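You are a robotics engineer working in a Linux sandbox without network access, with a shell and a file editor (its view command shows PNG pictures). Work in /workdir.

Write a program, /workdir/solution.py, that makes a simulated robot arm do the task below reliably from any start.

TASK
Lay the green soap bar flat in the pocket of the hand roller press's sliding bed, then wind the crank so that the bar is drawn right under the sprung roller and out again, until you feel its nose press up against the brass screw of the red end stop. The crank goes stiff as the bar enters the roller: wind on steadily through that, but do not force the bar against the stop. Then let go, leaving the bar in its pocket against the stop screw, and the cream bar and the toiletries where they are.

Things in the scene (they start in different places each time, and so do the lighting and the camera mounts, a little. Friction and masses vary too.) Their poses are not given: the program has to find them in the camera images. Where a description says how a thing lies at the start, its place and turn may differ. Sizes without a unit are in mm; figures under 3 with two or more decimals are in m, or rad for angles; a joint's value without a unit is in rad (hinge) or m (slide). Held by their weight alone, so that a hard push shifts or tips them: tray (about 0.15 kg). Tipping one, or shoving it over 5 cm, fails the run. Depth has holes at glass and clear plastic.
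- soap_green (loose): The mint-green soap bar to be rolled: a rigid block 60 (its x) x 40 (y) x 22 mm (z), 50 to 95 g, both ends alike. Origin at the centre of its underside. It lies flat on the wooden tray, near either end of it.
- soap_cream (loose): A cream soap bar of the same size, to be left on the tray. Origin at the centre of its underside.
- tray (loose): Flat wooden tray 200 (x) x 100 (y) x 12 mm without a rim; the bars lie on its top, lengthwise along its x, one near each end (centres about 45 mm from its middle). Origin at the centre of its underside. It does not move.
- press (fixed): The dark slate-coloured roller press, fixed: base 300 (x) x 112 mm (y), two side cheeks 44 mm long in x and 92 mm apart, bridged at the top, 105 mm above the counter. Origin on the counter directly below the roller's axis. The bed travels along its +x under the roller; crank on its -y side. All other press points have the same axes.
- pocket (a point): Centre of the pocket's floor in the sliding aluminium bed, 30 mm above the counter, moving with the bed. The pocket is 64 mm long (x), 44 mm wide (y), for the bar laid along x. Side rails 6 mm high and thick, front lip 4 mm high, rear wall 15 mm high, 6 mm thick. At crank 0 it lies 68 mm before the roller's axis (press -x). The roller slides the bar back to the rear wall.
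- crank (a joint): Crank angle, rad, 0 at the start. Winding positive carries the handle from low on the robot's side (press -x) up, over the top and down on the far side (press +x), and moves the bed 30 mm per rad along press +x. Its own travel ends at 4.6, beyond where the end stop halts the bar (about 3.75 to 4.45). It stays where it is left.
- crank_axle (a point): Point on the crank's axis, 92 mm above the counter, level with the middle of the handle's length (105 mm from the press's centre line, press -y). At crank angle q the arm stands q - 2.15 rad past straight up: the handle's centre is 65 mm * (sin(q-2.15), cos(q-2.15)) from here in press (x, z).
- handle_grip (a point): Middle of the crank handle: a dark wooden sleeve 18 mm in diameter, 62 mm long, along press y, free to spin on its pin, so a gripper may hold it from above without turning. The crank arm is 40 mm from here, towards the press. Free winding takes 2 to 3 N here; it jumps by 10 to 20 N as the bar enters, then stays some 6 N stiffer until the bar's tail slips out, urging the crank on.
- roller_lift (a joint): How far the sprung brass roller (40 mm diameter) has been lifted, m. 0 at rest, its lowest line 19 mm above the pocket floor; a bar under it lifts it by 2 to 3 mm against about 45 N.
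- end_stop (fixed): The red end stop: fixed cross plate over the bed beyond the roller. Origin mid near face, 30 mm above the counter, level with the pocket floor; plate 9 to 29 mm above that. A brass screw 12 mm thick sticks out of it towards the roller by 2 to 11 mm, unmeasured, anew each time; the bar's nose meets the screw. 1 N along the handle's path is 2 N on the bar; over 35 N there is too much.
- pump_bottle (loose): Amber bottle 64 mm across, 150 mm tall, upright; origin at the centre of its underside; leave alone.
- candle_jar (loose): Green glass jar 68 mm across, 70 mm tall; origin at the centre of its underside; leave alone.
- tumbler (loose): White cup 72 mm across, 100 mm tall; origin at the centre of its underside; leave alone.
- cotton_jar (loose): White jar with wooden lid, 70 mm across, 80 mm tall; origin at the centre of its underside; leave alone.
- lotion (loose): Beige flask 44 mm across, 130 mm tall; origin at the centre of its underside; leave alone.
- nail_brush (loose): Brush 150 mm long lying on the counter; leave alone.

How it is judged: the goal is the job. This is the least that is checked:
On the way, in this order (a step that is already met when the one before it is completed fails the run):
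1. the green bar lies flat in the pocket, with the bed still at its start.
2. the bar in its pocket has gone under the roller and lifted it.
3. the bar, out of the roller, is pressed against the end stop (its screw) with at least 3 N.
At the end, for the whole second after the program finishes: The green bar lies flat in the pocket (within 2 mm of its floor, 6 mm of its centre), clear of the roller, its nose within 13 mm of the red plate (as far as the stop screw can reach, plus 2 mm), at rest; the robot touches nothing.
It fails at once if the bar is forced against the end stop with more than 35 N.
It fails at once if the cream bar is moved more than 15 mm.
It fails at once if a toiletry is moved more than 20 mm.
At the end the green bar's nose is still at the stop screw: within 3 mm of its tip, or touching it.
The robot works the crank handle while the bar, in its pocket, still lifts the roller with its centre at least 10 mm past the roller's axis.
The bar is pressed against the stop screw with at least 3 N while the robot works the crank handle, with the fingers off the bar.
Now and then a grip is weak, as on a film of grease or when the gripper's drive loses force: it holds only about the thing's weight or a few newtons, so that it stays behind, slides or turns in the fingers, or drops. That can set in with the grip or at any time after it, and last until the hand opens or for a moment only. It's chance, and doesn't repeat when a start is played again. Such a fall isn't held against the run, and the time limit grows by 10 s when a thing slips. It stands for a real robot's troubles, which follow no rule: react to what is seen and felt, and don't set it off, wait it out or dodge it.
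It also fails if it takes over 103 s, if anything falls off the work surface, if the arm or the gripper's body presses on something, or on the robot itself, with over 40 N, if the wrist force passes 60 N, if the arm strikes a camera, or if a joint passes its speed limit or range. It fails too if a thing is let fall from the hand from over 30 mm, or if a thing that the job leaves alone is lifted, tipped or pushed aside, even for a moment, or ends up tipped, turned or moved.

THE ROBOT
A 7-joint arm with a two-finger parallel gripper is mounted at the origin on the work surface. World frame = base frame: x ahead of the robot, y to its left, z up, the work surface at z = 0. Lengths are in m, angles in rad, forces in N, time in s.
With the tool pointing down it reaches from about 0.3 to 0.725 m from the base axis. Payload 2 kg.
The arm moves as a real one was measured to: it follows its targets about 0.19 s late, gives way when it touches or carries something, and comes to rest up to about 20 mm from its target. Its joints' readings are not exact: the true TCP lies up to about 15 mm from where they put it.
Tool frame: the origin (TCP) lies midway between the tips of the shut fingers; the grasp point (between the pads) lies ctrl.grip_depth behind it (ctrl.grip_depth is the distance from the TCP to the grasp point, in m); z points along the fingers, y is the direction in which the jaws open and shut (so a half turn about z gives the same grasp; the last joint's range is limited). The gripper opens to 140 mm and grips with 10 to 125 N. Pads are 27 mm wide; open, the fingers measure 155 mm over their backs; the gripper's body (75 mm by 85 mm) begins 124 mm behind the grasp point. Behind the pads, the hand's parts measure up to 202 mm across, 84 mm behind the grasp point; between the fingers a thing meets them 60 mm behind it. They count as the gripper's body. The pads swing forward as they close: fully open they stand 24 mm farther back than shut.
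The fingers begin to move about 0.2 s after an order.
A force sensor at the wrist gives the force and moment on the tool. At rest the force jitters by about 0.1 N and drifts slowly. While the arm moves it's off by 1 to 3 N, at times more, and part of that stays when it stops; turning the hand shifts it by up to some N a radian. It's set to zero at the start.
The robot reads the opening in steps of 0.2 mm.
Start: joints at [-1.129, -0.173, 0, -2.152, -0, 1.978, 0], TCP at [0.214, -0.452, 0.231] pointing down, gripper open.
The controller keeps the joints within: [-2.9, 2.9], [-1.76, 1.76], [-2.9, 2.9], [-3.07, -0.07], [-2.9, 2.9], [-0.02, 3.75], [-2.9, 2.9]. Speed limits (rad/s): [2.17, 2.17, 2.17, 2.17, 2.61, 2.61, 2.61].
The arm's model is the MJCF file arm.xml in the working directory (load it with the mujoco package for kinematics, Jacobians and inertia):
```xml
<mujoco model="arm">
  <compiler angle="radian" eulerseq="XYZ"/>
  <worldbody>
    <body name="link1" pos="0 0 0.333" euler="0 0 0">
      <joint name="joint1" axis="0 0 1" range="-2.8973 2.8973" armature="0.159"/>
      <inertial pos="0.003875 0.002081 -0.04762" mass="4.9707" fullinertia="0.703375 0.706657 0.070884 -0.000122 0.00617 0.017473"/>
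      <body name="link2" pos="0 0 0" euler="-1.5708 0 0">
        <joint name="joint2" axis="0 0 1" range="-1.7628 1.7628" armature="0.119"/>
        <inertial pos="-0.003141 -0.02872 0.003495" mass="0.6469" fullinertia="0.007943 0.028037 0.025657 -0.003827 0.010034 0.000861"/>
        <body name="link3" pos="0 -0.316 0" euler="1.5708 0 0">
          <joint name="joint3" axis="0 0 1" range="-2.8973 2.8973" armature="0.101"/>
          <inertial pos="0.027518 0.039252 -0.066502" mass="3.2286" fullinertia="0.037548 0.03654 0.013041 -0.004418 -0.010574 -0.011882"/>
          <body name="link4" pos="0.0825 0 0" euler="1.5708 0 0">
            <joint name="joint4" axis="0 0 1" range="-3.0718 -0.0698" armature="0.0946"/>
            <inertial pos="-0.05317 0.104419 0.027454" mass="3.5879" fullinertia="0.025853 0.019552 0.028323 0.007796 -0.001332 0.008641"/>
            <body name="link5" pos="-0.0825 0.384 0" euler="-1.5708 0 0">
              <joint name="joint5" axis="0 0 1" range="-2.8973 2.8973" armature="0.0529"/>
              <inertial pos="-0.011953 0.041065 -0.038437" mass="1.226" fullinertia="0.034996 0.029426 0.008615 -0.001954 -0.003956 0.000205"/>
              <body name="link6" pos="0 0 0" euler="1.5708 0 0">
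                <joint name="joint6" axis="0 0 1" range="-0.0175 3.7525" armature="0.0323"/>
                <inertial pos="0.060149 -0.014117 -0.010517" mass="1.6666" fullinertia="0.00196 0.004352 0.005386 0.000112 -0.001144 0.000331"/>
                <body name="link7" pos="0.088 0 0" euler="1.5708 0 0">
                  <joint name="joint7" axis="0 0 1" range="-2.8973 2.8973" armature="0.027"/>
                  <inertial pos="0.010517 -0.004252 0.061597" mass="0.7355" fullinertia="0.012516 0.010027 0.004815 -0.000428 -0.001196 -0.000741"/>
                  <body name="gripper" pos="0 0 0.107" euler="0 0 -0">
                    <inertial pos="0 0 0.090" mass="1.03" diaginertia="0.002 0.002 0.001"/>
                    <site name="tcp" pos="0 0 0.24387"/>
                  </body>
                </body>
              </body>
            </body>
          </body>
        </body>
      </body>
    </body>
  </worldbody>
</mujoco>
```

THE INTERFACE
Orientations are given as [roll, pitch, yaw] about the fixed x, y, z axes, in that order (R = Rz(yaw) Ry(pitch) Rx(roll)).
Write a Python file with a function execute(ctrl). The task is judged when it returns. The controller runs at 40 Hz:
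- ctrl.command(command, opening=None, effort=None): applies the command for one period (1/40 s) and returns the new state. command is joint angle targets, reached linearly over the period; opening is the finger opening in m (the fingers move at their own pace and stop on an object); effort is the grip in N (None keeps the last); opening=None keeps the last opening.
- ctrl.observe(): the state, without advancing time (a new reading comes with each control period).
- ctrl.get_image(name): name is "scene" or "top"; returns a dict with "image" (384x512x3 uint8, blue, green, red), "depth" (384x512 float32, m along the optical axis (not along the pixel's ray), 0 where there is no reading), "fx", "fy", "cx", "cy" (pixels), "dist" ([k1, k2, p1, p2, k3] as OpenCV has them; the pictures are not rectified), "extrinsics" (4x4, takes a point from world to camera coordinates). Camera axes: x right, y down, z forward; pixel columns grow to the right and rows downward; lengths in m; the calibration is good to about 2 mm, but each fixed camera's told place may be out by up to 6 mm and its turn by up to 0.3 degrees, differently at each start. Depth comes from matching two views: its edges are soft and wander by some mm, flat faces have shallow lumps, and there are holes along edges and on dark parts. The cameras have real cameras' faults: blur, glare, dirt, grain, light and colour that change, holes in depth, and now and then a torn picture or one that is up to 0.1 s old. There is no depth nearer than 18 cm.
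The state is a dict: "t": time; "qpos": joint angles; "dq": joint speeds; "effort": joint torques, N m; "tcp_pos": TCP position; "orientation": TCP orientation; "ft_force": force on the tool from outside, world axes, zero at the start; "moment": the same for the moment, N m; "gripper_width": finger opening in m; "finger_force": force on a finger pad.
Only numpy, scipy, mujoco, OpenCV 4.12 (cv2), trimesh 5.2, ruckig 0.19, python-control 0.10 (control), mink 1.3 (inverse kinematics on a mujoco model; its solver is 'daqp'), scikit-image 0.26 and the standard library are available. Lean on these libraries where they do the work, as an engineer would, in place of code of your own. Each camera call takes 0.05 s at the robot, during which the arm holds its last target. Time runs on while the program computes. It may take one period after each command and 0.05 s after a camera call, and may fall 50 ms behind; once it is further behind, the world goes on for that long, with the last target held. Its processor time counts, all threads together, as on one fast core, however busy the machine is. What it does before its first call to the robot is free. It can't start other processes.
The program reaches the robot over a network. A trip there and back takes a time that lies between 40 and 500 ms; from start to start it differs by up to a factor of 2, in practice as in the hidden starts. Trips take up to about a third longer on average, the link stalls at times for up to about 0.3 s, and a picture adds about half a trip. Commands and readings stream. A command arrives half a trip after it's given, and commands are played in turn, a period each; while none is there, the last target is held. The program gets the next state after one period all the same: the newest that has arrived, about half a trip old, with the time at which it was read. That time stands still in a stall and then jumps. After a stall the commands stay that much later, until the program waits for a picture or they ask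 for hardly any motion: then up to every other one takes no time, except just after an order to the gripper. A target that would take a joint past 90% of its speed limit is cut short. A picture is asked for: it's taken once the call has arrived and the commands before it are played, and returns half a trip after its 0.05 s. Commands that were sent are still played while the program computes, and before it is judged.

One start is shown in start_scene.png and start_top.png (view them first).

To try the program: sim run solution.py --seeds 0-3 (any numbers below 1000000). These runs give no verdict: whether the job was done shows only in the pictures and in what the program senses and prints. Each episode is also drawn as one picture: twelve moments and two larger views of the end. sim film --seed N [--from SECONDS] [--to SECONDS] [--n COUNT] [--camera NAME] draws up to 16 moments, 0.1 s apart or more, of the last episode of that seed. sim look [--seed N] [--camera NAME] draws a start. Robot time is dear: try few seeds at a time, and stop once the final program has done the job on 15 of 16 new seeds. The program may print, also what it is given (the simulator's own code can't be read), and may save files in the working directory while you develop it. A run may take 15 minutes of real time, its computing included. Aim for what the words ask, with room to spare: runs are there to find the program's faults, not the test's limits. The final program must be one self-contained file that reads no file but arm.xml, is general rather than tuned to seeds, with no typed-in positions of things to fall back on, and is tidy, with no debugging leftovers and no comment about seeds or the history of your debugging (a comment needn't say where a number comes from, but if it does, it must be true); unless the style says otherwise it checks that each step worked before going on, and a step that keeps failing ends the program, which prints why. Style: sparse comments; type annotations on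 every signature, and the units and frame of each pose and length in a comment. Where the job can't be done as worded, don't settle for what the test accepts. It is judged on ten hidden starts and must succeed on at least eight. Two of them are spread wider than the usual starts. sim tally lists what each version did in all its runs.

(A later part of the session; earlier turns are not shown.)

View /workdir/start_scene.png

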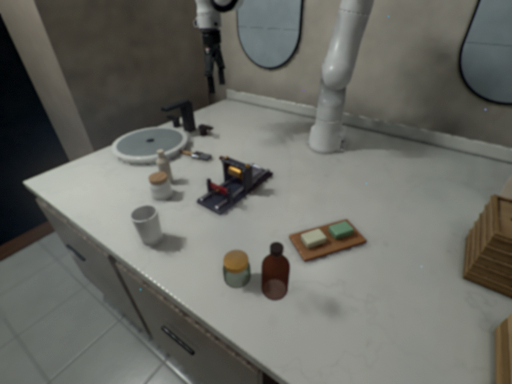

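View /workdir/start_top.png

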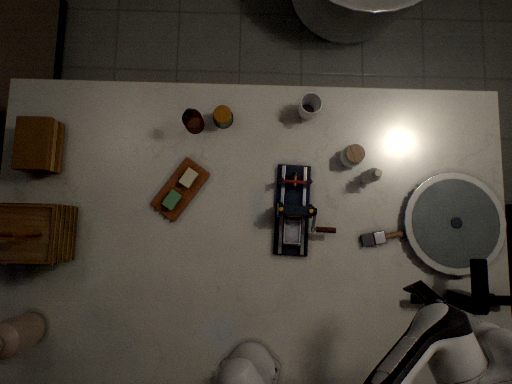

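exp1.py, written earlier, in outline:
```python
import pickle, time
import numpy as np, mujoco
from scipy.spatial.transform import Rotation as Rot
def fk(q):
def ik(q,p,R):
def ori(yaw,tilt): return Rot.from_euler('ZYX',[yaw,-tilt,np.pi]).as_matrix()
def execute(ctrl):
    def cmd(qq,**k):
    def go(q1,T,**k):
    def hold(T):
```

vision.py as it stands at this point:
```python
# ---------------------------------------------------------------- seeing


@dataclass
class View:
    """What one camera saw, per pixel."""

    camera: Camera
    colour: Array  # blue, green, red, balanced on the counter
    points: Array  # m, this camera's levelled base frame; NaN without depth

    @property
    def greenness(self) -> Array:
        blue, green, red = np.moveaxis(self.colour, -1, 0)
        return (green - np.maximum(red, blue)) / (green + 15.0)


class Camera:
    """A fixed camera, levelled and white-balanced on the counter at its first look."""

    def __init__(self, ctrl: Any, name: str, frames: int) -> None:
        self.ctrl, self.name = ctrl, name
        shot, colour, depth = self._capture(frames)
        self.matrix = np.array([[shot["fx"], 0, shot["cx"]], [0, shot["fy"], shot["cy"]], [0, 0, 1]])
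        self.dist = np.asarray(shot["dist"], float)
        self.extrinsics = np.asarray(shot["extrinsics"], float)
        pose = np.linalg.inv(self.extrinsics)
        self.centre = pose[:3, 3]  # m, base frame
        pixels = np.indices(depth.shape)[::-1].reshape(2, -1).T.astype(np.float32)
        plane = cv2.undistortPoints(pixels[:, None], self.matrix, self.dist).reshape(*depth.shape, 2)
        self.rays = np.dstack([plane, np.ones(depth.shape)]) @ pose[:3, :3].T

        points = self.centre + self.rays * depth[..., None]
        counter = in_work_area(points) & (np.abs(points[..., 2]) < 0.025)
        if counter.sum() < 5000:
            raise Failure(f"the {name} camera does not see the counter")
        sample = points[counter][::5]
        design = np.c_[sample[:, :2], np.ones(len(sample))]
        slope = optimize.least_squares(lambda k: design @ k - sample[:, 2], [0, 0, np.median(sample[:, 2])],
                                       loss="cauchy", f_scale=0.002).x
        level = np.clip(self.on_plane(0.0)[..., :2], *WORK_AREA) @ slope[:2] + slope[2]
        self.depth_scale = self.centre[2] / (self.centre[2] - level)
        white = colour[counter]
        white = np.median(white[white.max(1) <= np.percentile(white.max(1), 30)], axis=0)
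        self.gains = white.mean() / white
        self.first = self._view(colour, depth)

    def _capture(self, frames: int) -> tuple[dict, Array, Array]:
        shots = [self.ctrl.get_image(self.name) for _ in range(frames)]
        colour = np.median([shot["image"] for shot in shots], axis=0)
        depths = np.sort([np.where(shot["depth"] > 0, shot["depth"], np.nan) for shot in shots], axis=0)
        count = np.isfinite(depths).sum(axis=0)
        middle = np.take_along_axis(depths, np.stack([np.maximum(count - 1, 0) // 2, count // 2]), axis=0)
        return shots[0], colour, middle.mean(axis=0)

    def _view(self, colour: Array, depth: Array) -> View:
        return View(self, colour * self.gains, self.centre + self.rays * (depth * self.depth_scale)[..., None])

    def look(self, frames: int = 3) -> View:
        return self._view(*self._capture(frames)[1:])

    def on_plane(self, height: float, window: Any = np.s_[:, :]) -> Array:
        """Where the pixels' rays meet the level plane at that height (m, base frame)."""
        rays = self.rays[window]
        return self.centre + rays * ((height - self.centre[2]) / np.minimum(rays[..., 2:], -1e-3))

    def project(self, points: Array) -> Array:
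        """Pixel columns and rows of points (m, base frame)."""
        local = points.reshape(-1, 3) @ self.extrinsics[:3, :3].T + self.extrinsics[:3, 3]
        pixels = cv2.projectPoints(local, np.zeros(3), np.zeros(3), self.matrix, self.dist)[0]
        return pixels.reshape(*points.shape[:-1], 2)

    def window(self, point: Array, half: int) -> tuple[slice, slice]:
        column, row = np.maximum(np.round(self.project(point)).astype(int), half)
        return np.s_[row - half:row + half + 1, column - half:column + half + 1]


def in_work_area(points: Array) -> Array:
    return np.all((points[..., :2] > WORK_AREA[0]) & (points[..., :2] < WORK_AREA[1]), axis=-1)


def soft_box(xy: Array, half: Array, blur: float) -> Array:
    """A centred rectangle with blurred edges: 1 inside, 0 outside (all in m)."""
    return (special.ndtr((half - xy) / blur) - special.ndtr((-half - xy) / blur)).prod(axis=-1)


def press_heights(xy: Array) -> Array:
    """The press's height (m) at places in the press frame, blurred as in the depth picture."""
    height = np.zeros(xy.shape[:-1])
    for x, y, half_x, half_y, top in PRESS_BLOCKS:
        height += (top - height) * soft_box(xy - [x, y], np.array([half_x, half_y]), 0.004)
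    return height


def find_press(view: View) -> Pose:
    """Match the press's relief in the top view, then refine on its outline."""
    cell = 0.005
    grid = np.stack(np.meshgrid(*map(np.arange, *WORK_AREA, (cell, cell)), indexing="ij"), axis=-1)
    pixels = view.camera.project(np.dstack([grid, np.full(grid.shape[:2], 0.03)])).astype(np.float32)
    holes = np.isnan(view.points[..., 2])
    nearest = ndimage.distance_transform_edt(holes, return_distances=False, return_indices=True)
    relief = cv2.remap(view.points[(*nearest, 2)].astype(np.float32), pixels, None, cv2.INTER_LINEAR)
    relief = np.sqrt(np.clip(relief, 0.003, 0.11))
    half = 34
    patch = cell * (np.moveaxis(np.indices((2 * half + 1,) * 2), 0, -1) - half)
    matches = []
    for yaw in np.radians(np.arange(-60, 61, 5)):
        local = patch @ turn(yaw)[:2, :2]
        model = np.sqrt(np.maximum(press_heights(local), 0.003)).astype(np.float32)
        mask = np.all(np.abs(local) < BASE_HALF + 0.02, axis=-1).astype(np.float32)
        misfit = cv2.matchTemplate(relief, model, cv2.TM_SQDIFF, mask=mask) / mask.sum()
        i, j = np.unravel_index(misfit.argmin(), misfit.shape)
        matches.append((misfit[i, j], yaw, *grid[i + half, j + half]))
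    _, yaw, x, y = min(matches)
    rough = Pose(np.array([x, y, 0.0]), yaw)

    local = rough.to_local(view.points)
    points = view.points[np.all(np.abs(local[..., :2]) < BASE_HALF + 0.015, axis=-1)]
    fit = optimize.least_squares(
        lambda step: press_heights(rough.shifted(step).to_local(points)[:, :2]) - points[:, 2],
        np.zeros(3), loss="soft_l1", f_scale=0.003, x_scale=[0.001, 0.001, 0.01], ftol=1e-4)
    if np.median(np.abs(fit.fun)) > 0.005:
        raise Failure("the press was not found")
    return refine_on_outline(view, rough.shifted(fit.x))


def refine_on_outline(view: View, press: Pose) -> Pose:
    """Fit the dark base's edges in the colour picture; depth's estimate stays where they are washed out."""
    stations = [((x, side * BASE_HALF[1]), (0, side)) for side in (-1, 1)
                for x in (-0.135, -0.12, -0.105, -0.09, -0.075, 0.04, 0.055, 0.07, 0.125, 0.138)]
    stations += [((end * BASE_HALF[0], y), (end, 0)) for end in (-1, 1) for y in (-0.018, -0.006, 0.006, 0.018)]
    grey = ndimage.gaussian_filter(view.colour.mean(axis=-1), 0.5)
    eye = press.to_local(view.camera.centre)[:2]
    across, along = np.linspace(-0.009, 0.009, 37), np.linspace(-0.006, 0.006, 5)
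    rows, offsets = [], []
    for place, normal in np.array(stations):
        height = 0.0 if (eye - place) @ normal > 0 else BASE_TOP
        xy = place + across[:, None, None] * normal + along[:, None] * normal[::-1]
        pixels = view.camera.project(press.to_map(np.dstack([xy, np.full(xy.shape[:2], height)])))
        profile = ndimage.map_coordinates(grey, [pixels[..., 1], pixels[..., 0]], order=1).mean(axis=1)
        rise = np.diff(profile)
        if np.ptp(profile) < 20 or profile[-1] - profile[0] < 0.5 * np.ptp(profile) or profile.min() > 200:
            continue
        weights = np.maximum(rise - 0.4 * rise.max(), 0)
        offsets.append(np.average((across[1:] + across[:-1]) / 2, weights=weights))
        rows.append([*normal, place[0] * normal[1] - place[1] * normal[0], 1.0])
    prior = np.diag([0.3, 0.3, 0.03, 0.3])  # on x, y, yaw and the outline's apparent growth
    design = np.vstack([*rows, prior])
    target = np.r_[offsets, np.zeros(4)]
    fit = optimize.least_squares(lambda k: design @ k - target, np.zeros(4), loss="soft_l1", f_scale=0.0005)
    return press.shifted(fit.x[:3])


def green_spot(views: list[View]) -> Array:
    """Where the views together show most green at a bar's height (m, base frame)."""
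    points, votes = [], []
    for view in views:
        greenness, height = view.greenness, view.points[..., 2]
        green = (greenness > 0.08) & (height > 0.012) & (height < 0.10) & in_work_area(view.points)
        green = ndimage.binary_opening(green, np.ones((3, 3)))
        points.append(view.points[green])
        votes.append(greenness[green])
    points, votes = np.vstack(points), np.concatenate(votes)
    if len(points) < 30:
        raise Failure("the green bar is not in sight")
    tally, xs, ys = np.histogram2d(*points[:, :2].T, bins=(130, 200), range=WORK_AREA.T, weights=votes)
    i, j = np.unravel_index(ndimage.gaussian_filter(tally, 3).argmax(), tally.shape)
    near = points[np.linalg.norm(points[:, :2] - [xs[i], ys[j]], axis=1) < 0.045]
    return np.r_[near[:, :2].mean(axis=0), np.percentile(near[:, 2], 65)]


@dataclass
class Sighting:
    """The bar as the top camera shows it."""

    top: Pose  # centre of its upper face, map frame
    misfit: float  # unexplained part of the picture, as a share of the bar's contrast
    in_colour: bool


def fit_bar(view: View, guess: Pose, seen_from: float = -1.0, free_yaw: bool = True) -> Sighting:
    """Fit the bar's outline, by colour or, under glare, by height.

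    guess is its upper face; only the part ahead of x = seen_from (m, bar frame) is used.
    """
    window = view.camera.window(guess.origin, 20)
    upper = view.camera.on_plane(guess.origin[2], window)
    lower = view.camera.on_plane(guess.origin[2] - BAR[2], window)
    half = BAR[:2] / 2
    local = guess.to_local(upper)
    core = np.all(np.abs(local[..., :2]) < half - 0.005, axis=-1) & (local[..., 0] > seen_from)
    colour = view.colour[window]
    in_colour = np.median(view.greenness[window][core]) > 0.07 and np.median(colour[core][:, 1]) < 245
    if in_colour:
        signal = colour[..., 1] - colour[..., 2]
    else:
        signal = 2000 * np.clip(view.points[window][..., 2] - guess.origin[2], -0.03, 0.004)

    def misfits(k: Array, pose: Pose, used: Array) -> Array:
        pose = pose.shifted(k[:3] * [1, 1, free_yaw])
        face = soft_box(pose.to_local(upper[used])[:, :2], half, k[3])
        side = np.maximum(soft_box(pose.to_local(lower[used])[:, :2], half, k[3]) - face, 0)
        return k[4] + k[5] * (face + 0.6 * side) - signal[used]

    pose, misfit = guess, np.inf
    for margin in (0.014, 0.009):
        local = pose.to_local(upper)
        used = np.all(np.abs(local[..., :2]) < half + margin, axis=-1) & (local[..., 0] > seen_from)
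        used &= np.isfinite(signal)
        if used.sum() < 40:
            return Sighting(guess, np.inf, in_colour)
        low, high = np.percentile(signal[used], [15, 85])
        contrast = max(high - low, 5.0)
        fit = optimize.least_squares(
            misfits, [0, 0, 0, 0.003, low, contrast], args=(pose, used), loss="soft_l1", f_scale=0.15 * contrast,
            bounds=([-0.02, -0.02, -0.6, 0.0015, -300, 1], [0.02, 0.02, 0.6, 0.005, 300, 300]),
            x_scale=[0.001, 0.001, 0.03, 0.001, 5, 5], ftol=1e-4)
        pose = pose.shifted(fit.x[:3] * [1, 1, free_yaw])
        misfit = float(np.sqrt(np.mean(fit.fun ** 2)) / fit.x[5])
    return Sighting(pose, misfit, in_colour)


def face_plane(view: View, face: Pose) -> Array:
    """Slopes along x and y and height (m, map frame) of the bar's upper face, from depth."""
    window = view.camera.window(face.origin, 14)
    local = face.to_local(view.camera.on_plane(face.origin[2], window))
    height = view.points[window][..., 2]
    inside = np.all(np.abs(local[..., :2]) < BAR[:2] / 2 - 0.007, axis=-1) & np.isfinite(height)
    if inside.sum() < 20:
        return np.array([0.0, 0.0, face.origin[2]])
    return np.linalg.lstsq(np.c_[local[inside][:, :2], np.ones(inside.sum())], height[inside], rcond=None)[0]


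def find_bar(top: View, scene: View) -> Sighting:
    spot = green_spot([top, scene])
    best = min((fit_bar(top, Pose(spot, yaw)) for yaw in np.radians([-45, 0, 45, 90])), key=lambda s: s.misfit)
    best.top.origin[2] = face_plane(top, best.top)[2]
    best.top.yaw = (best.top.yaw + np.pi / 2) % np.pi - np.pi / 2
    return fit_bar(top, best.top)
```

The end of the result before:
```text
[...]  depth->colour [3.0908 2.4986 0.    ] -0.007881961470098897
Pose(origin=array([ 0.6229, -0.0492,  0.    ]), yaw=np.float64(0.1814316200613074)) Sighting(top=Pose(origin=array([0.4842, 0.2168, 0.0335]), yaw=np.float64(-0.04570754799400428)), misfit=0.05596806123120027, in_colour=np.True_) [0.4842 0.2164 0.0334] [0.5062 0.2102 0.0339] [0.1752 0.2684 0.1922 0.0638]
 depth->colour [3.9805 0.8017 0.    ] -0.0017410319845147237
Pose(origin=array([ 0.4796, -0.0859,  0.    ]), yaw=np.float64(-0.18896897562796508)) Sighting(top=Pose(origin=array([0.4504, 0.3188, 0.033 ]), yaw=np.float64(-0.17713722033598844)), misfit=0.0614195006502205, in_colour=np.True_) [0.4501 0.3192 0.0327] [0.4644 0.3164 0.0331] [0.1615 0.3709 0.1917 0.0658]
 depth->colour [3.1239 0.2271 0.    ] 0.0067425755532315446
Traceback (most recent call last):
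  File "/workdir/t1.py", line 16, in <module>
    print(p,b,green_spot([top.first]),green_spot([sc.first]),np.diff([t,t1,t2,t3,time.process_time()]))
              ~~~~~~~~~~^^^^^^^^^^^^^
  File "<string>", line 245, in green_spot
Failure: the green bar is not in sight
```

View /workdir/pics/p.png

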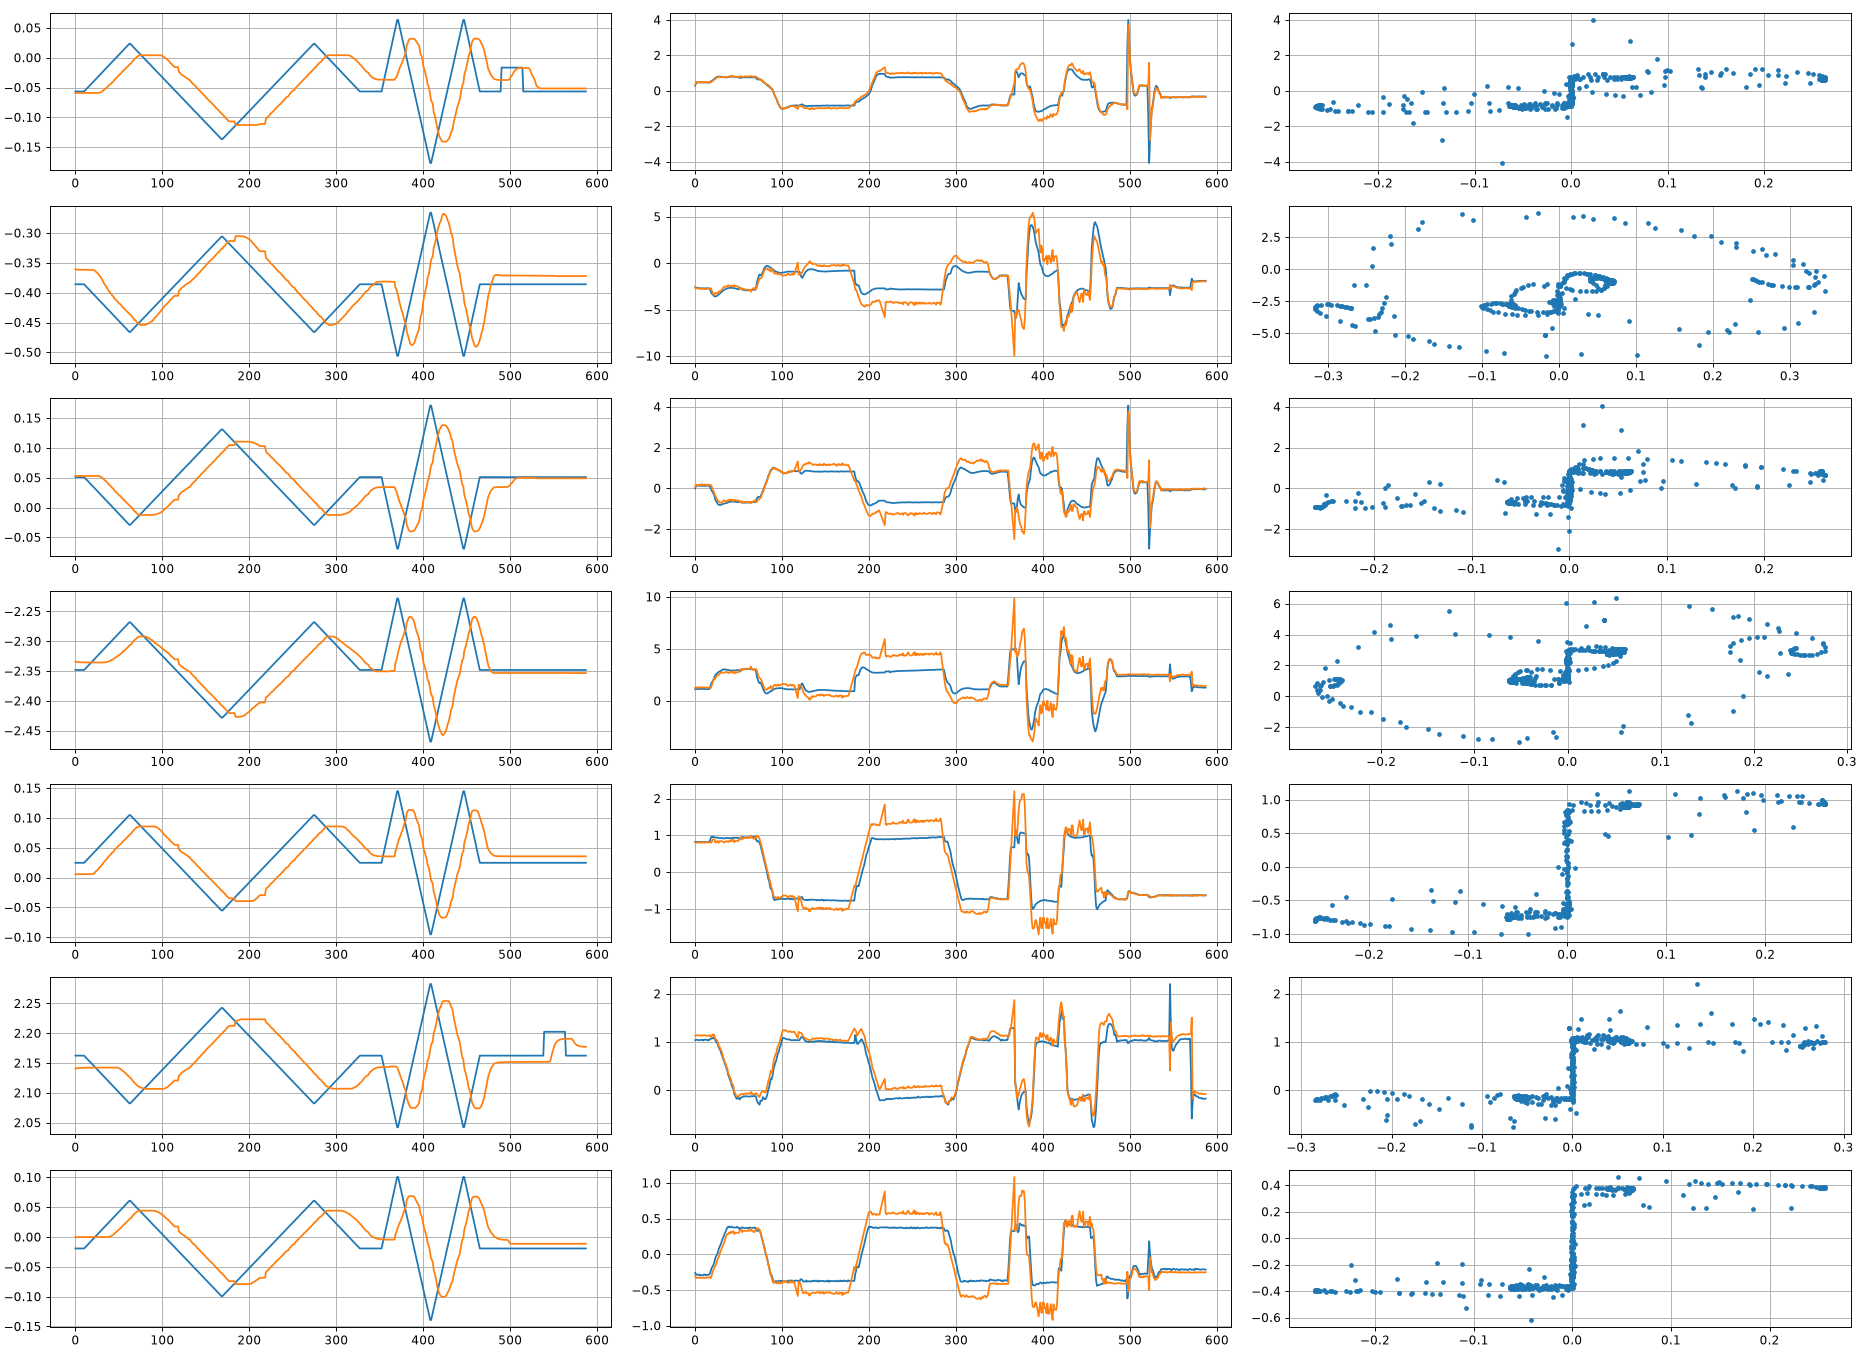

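```bash
cd /workdir; sed -i 's/blue, green, red = np.moveaxis(self.colour, -1, 0)/blue, green, red = np.moveaxis(cv2.blur(self.colour, (3, 3)), -1, 0)/' vision.py
sed -i 's/^    print(p,b,green.*/    w=top.window(b.top.origin,3);s=green_spot([sc.first]);w2=sc.window(s,2);print(p,b,s,top.first.colour[w].mean((0,1)),top.first.greenness[w].mean(),sc.first.colour[w2].mean((0,1)),sc.first.greenness[w2].mean(),top.gains)/' t1.py; OMP_NUM_THREADS=1 python t1.py
```

View /workdir/pics/p.png

```text
 depth->colour [ 2.8446 -0.1678  0.    ] 0.008575480688903181
Pose(origin=array([0.5058, 0.0221, 0.    ]), yaw=np.float64(-0.1911514155124985)) Sighting(top=Pose(origin=array([0.4798, 0.4043, 0.0333]), yaw=np.float64(0.6541059348870599)), misfit=0.06209640966451457, in_colour=np.True_) [0.4719 0.4027 0.0344] [177.4062 199.0861 157.1781] 0.1019406735537393 [193.7229 214.7893 168.5659] 0.09159972041590236 [1.0907 0.9659 0.9544]
 depth->colour [3.0908 2.4986 0.    ] -0.007881961470098897
Pose(origin=array([ 0.6229, -0.0492,  0.    ]), yaw=np.float64(0.1814316200613074)) Sighting(top=Pose(origin=array([0.4842, 0.2168, 0.0335]), yaw=np.float64(-0.04570754682333766)), misfit=0.05596805205273846, in_colour=np.True_) [0.506  0.2104 0.0339] [129.5276 157.7658 117.3878] 0.16425359693433483 [102.3857 124.032   93.4543] 0.15562629955567306 [1.0129 0.9874 1.    ]
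 depth->colour [3.9805 0.8017 0.    ] -0.0017410319845147237
Pose(origin=array([ 0.4796, -0.0859,  0.    ]), yaw=np.float64(-0.18896897562796508)) Sighting(top=Pose(origin=array([0.4504, 0.3188, 0.033 ]), yaw=np.float64(-0.17713722017368794)), misfit=0.06141950084697509, in_colour=np.True_) [0.464  0.3164 0.0332] [202.551  236.0816 190.1633] 0.13376585629699564 [73.6959 89.6928 64.0716] 0.15208240964955155 [1. 1. 1.]
 depth->colour [3.1239 0.2271 0.    ] 0.0067425755532315446
Pose(origin=array([0.5829, 0.006 , 0.    ]), yaw=np.float64(-0.09709335010747883)) Sighting(top=Pose(origin=array([0.4859, 0.2738, 0.0339]), yaw=np.float64(-0.2232540905099045)), misfit=0.11970381183163163, in_colour=np.True_) [0.4867 0.2749 0.034 ] [138.378  151.5151 117.7901] 0.08022558715350904 [159.2712 184.0086 144.4671] 0.12424728672939787 [1.1014 0.9819 0.9314]
 depth->colour [1.9705 2.2366 0.    ] -0.008253713102044632
Pose(origin=array([0.6112, 0.0517, 0.    ]), yaw=np.float64(-0.06481592072495972)) Sighting(top=Pose(origin=array([0.4264, 0.2441, 0.0325]), yaw=np.float64(-0.1414478315852938)), misfit=0.08279569704038468, in_colour=np.True_) [0.4442 0.2565 0.0327] [147.0309 180.67   137.4057] 0.17407936784949812 [ 85.3363 102.8103  79.1707] 0.14807436129149565 [1.0944 0.9965 0.9236]
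```

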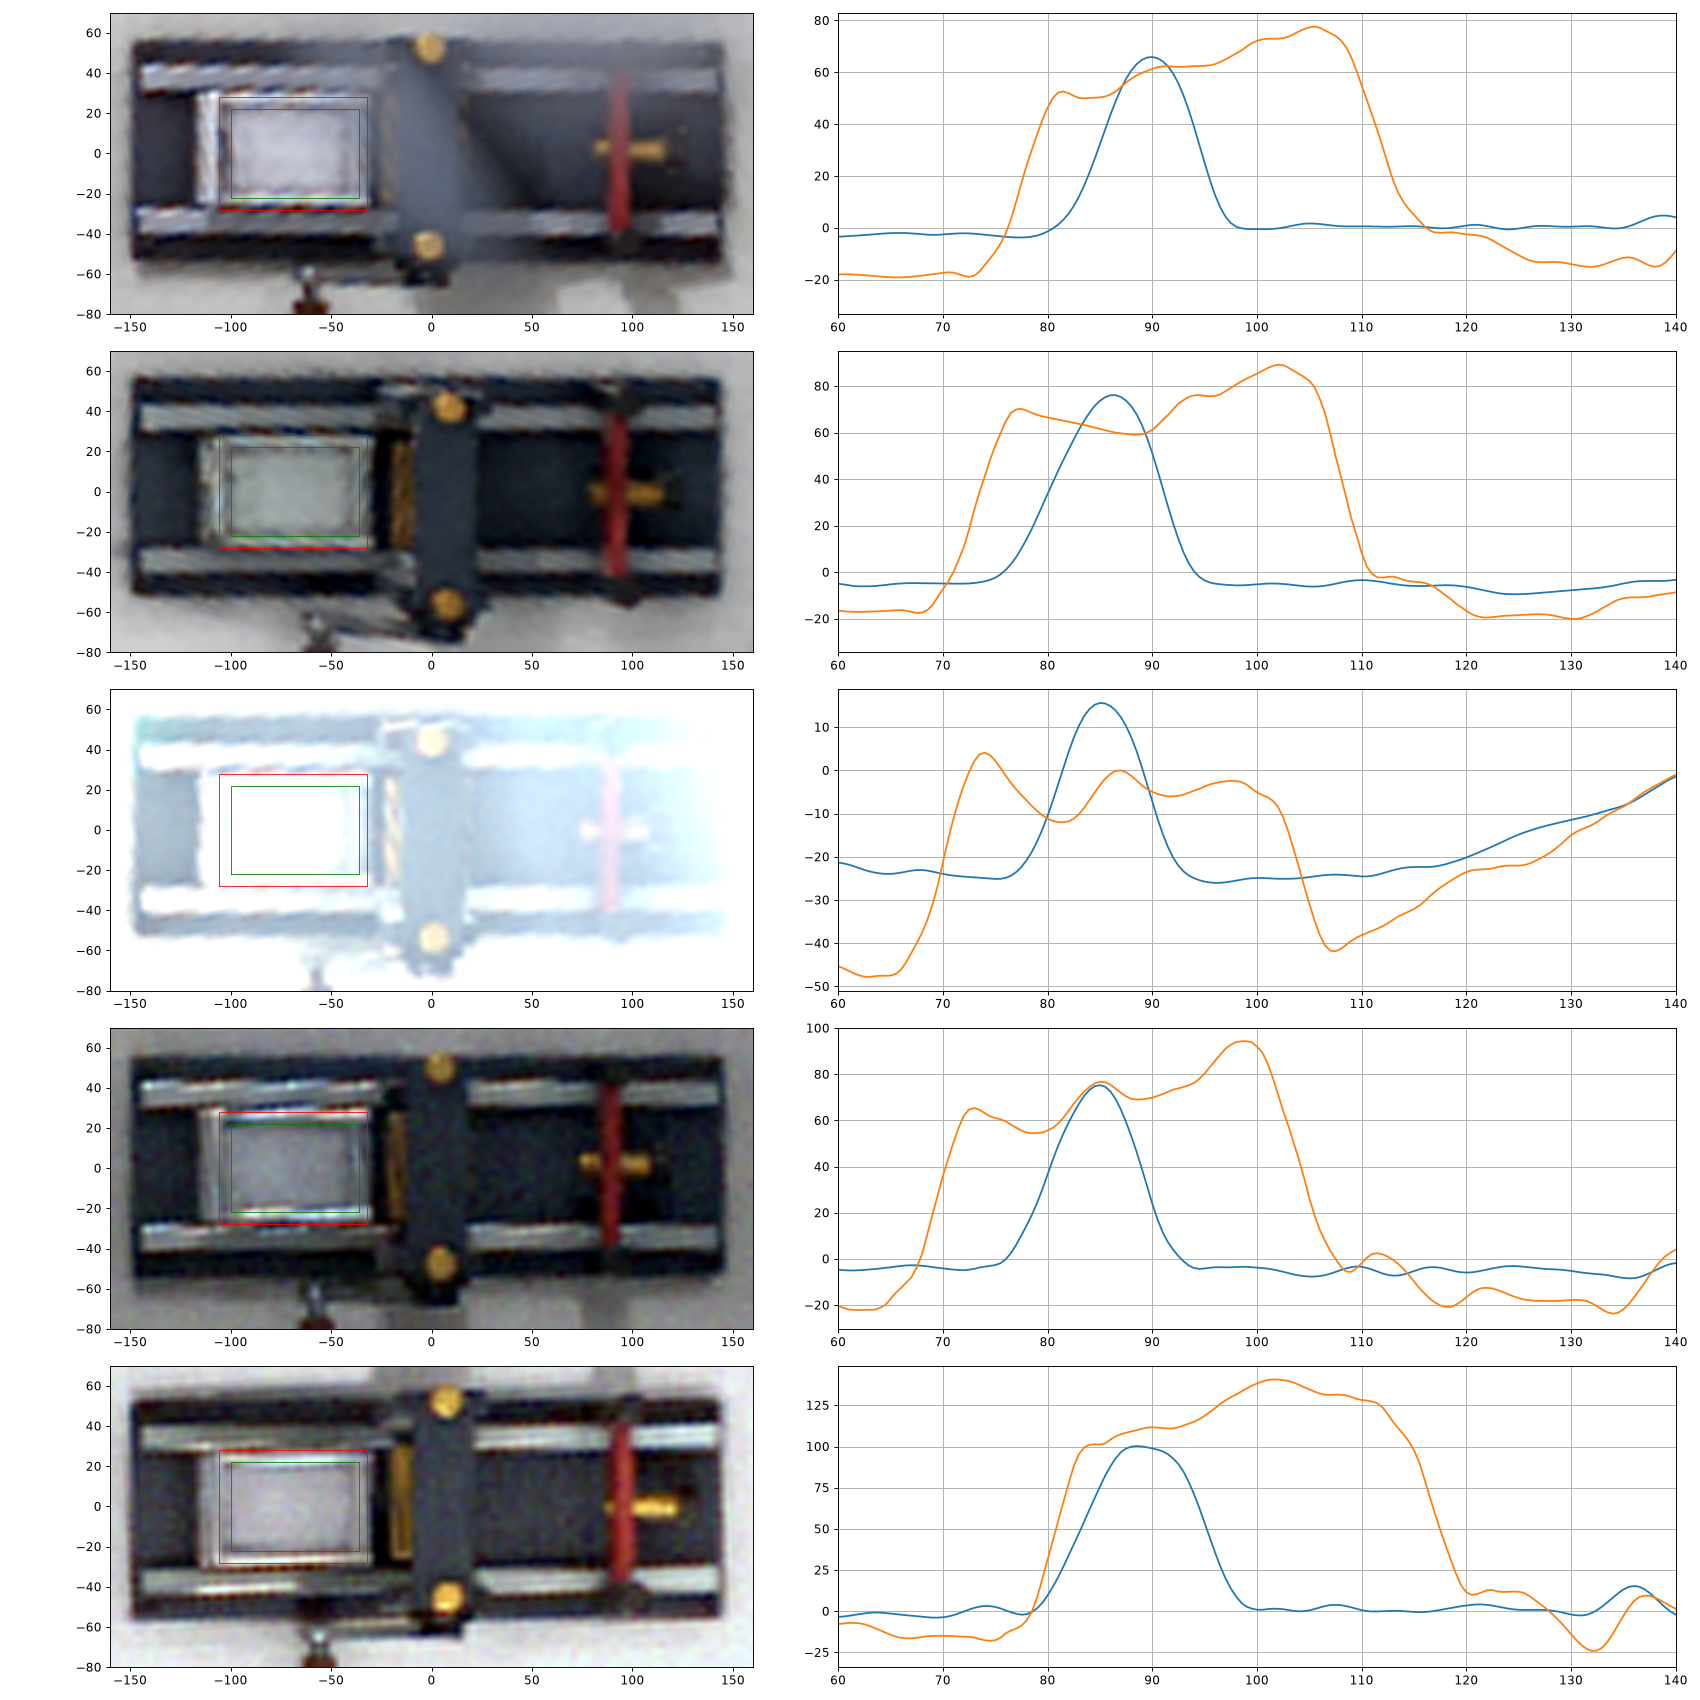

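```bash
cd /workdir; cat > t2.py <<'E'
import pickle,glob,time,sys
exec(open('head.py').read()+open('vision.py').read())
import matplotlib; matplotlib.use('Agg'); import matplotlib.pyplot as plt
np.set_printoptions(precision=2,suppress=True,linewidth=160)
class C:
    def __init__(s,o):s.o=o;s.i=0
    def get_image(s,n):s.i+=1;return s.o[n][s.i%len(s.o[n])]
fig,ax=plt.subplots(4,1,figsize=(18,16))
for i,f in enumerate(sorted(glob.glob('data/cap*'))):
    c=C(pickle.load(open(f,'rb')))
    top=Camera(c,'top',3);p=find_press(top.first);col=top.first.colour
    def samp(img,xs,ys,z):
        X,Y=np.meshgrid(xs,ys);px=top.project(p.to_map(np.dstack([X,Y,X*0+z])/1e3));return ndimage.map_coordinates(img,[px[...,1],px[...,0]],order=1)
    k=[]
    for s in(1,-1):
        xs=np.arange(-20,10,.5);ys=np.arange(-15,15,.5)+49*s
        I=samp(col[...,2]-col[...,0],xs,ys,110);I=np.maximum(I-np.median(I)-.3*(I.max()-np.median(I)),0)
        k.append([(I.sum(0)*xs).sum()/I.sum(),(I.sum(1)*ys).sum()/I.sum()])
    k=np.array(k);print('eye',p.to_local(top.centre)*1e3,'knobs',k.ravel(),k.mean(0))
    ys=np.arange(-70,70,.25)
    for a,xs in((0,np.arange(-138,-120)),(1,np.arange(35,70))):
        ax[a].plot(ys,samp(col.mean(2),xs,ys,24).mean(1))
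    ax[2].plot(ys,samp(col.mean(2),np.arange(-95,-50),ys,34).mean(1))
    xs=np.arange(-160,-10,.25);ax[3].plot(xs,samp(col.mean(2),xs,np.arange(-15,15),34).mean(0))
for a in ax:a.minorticks_on();a.grid(which='both')
plt.tight_layout();plt.savefig('pics/p.png',dpi=85)
E
OMP_NUM_THREADS=1 python t2.py
```

View /workdir/pics/p.png

```text
eye [ -80.53  -27.9  1283.11] knobs [ -6.33  47.4   -6.91 -45.58] [-6.62  0.91]
eye [-202.79  108.13 1304.17] knobs [ -4.07  45.57  -4.89 -46.36] [-4.48 -0.39]
eye [ -85.97   83.68 1314.72] knobs [ -5.24  46.98  -3.89 -46.53] [-4.57  0.23]
eye [-145.15   -2.38 1310.81] knobs [ -4.97  46.76  -4.69 -44.86] [-4.83  0.95]
eye [-192.48  -66.46 1306.33] knobs [ -4.95  44.95  -4.16 -47.42] [-4.55 -1.23]
```

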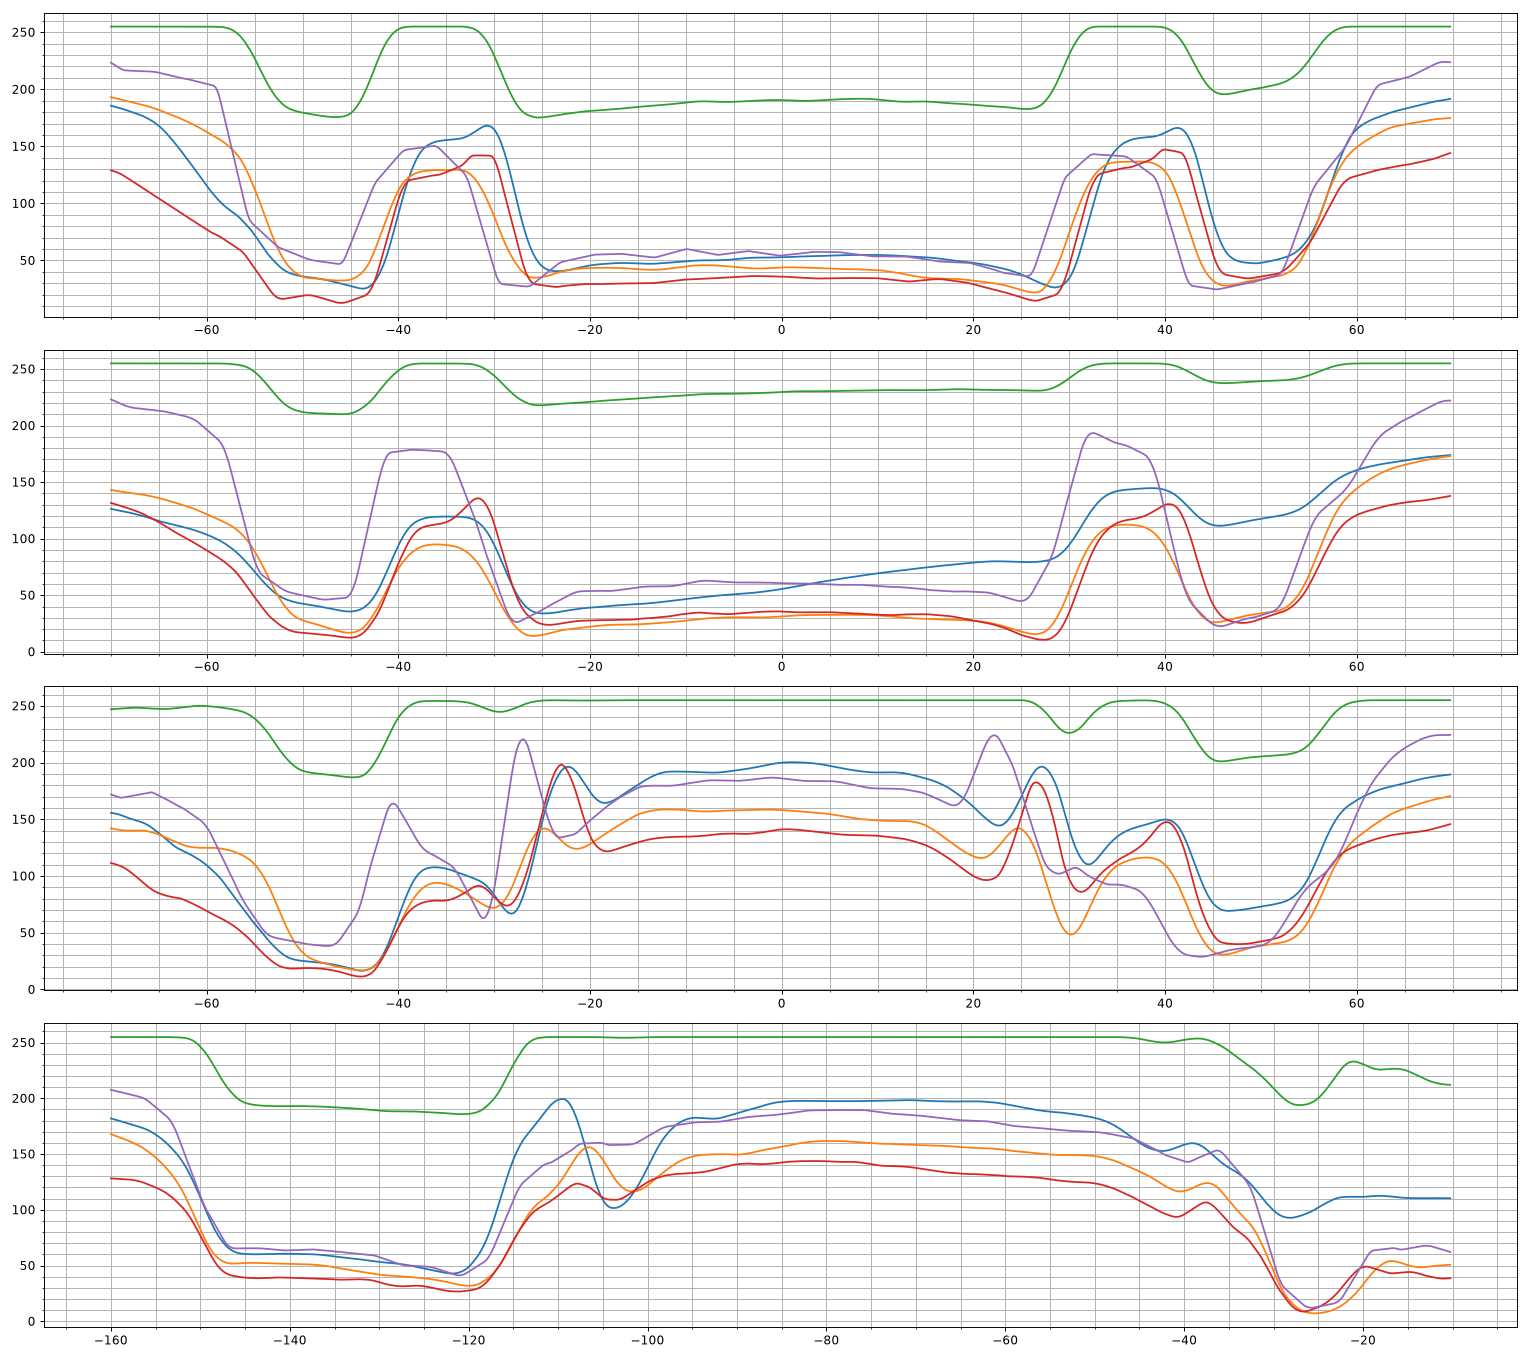

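```bash
cd /workdir; cat > id4.py <<'E'
import pickle,glob,numpy as np,mujoco
from exp1 import fk,m,d
np.set_printoptions(precision=3,suppress=True,linewidth=160)
A=[];b=[];A2=[];b2=[]
for f in sorted(glob.glob('data/cap*'))[2:5]:
  o=pickle.load(open(f,'rb'))
  Q=np.array([a for a,s in o['log']]); S=[s for a,s in o['log']];Q[:,3]=np.maximum(Q[:,3],-3.07)
  q=np.array([s['qpos'] for s in S]); E=np.array([s['effort'] for s in S]);dq=np.array([s['dq'] for s in S])
  for i in range(25,len(q)-3):
    d.qpos[:]=q[i];d.qvel[:]=0;mujoco.mj_forward(m,d)
    J=np.zeros((6,7));mujoco.mj_jac(m,d,J[:3],J[3:],d.xpos[8],8);R=d.xmat[8].reshape(3,3)
    P=np.c_[J[2]*9.81,J[3:].T@np.cross(R.T,[0,0,9.81]).T]
    K=np.diag([40,30,50,25,35,25,10])+J.T@np.diag([400]*3+[15]*3)@J
    if np.abs(Q[i]-Q[i-22]).max()<1e-6 and abs(dq[i]).max()<.005:
        A2.append(P);b2.append(E[i]-d.qfrc_bias-K@(Q[i]-q[i]))
    if np.ptp(dq[i-3:i+3],axis=0).max()<.015 and abs(dq[i]).max()<.3:
        k=abs(dq[i])>.015
        A.append(np.c_[P,np.diag(np.sign(dq[i]))][k]);b.append((E[i]-d.qfrc_bias)[k])
for a,c in((A,b),(A2,b2)):
    a=np.vstack(a);c=np.concatenate(c);x=np.linalg.lstsq(a,c,rcond=None)[0];print(x,np.std(a@x-c),len(c))
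print(np.array(b2)[::12])
E
python id4.py
```

```text
[ 0.405  0.002 -0.003  0.003  0.786  0.872  0.736  0.935  0.841  0.595  0.37 ] 0.08797300812684189 1405
[-0.048  0.008 -0.001 -0.053] 0.04563699333657676 1505
[[-0.009  0.077 -0.041 -0.118  0.011 -0.046  0.042]
 [-0.012  0.036 -0.044 -0.122  0.022 -0.043  0.05 ]
 [-0.011  0.036 -0.036 -0.113  0.007 -0.043  0.045]
 [-0.012  0.04  -0.051 -0.122  0.016 -0.045  0.048]
 [-0.002  0.327 -0.01  -0.549 -0.033 -0.246  0.028]
 [-0.013  0.323 -0.018 -0.53  -0.028 -0.244  0.033]
 [-0.006  0.315  0.002 -0.541 -0.026 -0.238  0.022]
 [-0.005  0.317 -0.006 -0.544 -0.028 -0.25   0.024]
 [ 0.003  0.322 -0.007 -0.54  -0.033 -0.239  0.023]
 [-0.013  0.03  -0.039 -0.129  0.028 -0.051  0.047]
 [-0.007  0.034 -0.04  -0.12   0.015 -0.055  0.042]
 [-0.014  0.033 -0.051 -0.126  0.015 -0.053  0.04 ]
 [ 0.001  0.303 -0.004 -0.469 -0.024 -0.248  0.027]
 [-0.014  0.318 -0.021 -0.541 -0.028 -0.246  0.034]
 [-0.009  0.312 -0.019 -0.542 -0.03  -0.247  0.032]
 [-0.008  0.314 -0.022 -0.545 -0.027 -0.243  0.035]
 [-0.047  0.329 -0.036 -0.543 -0.031 -0.253  0.029]
 [-0.015  0.31  -0.022 -0.532 -0.025 -0.242  0.036]]
```

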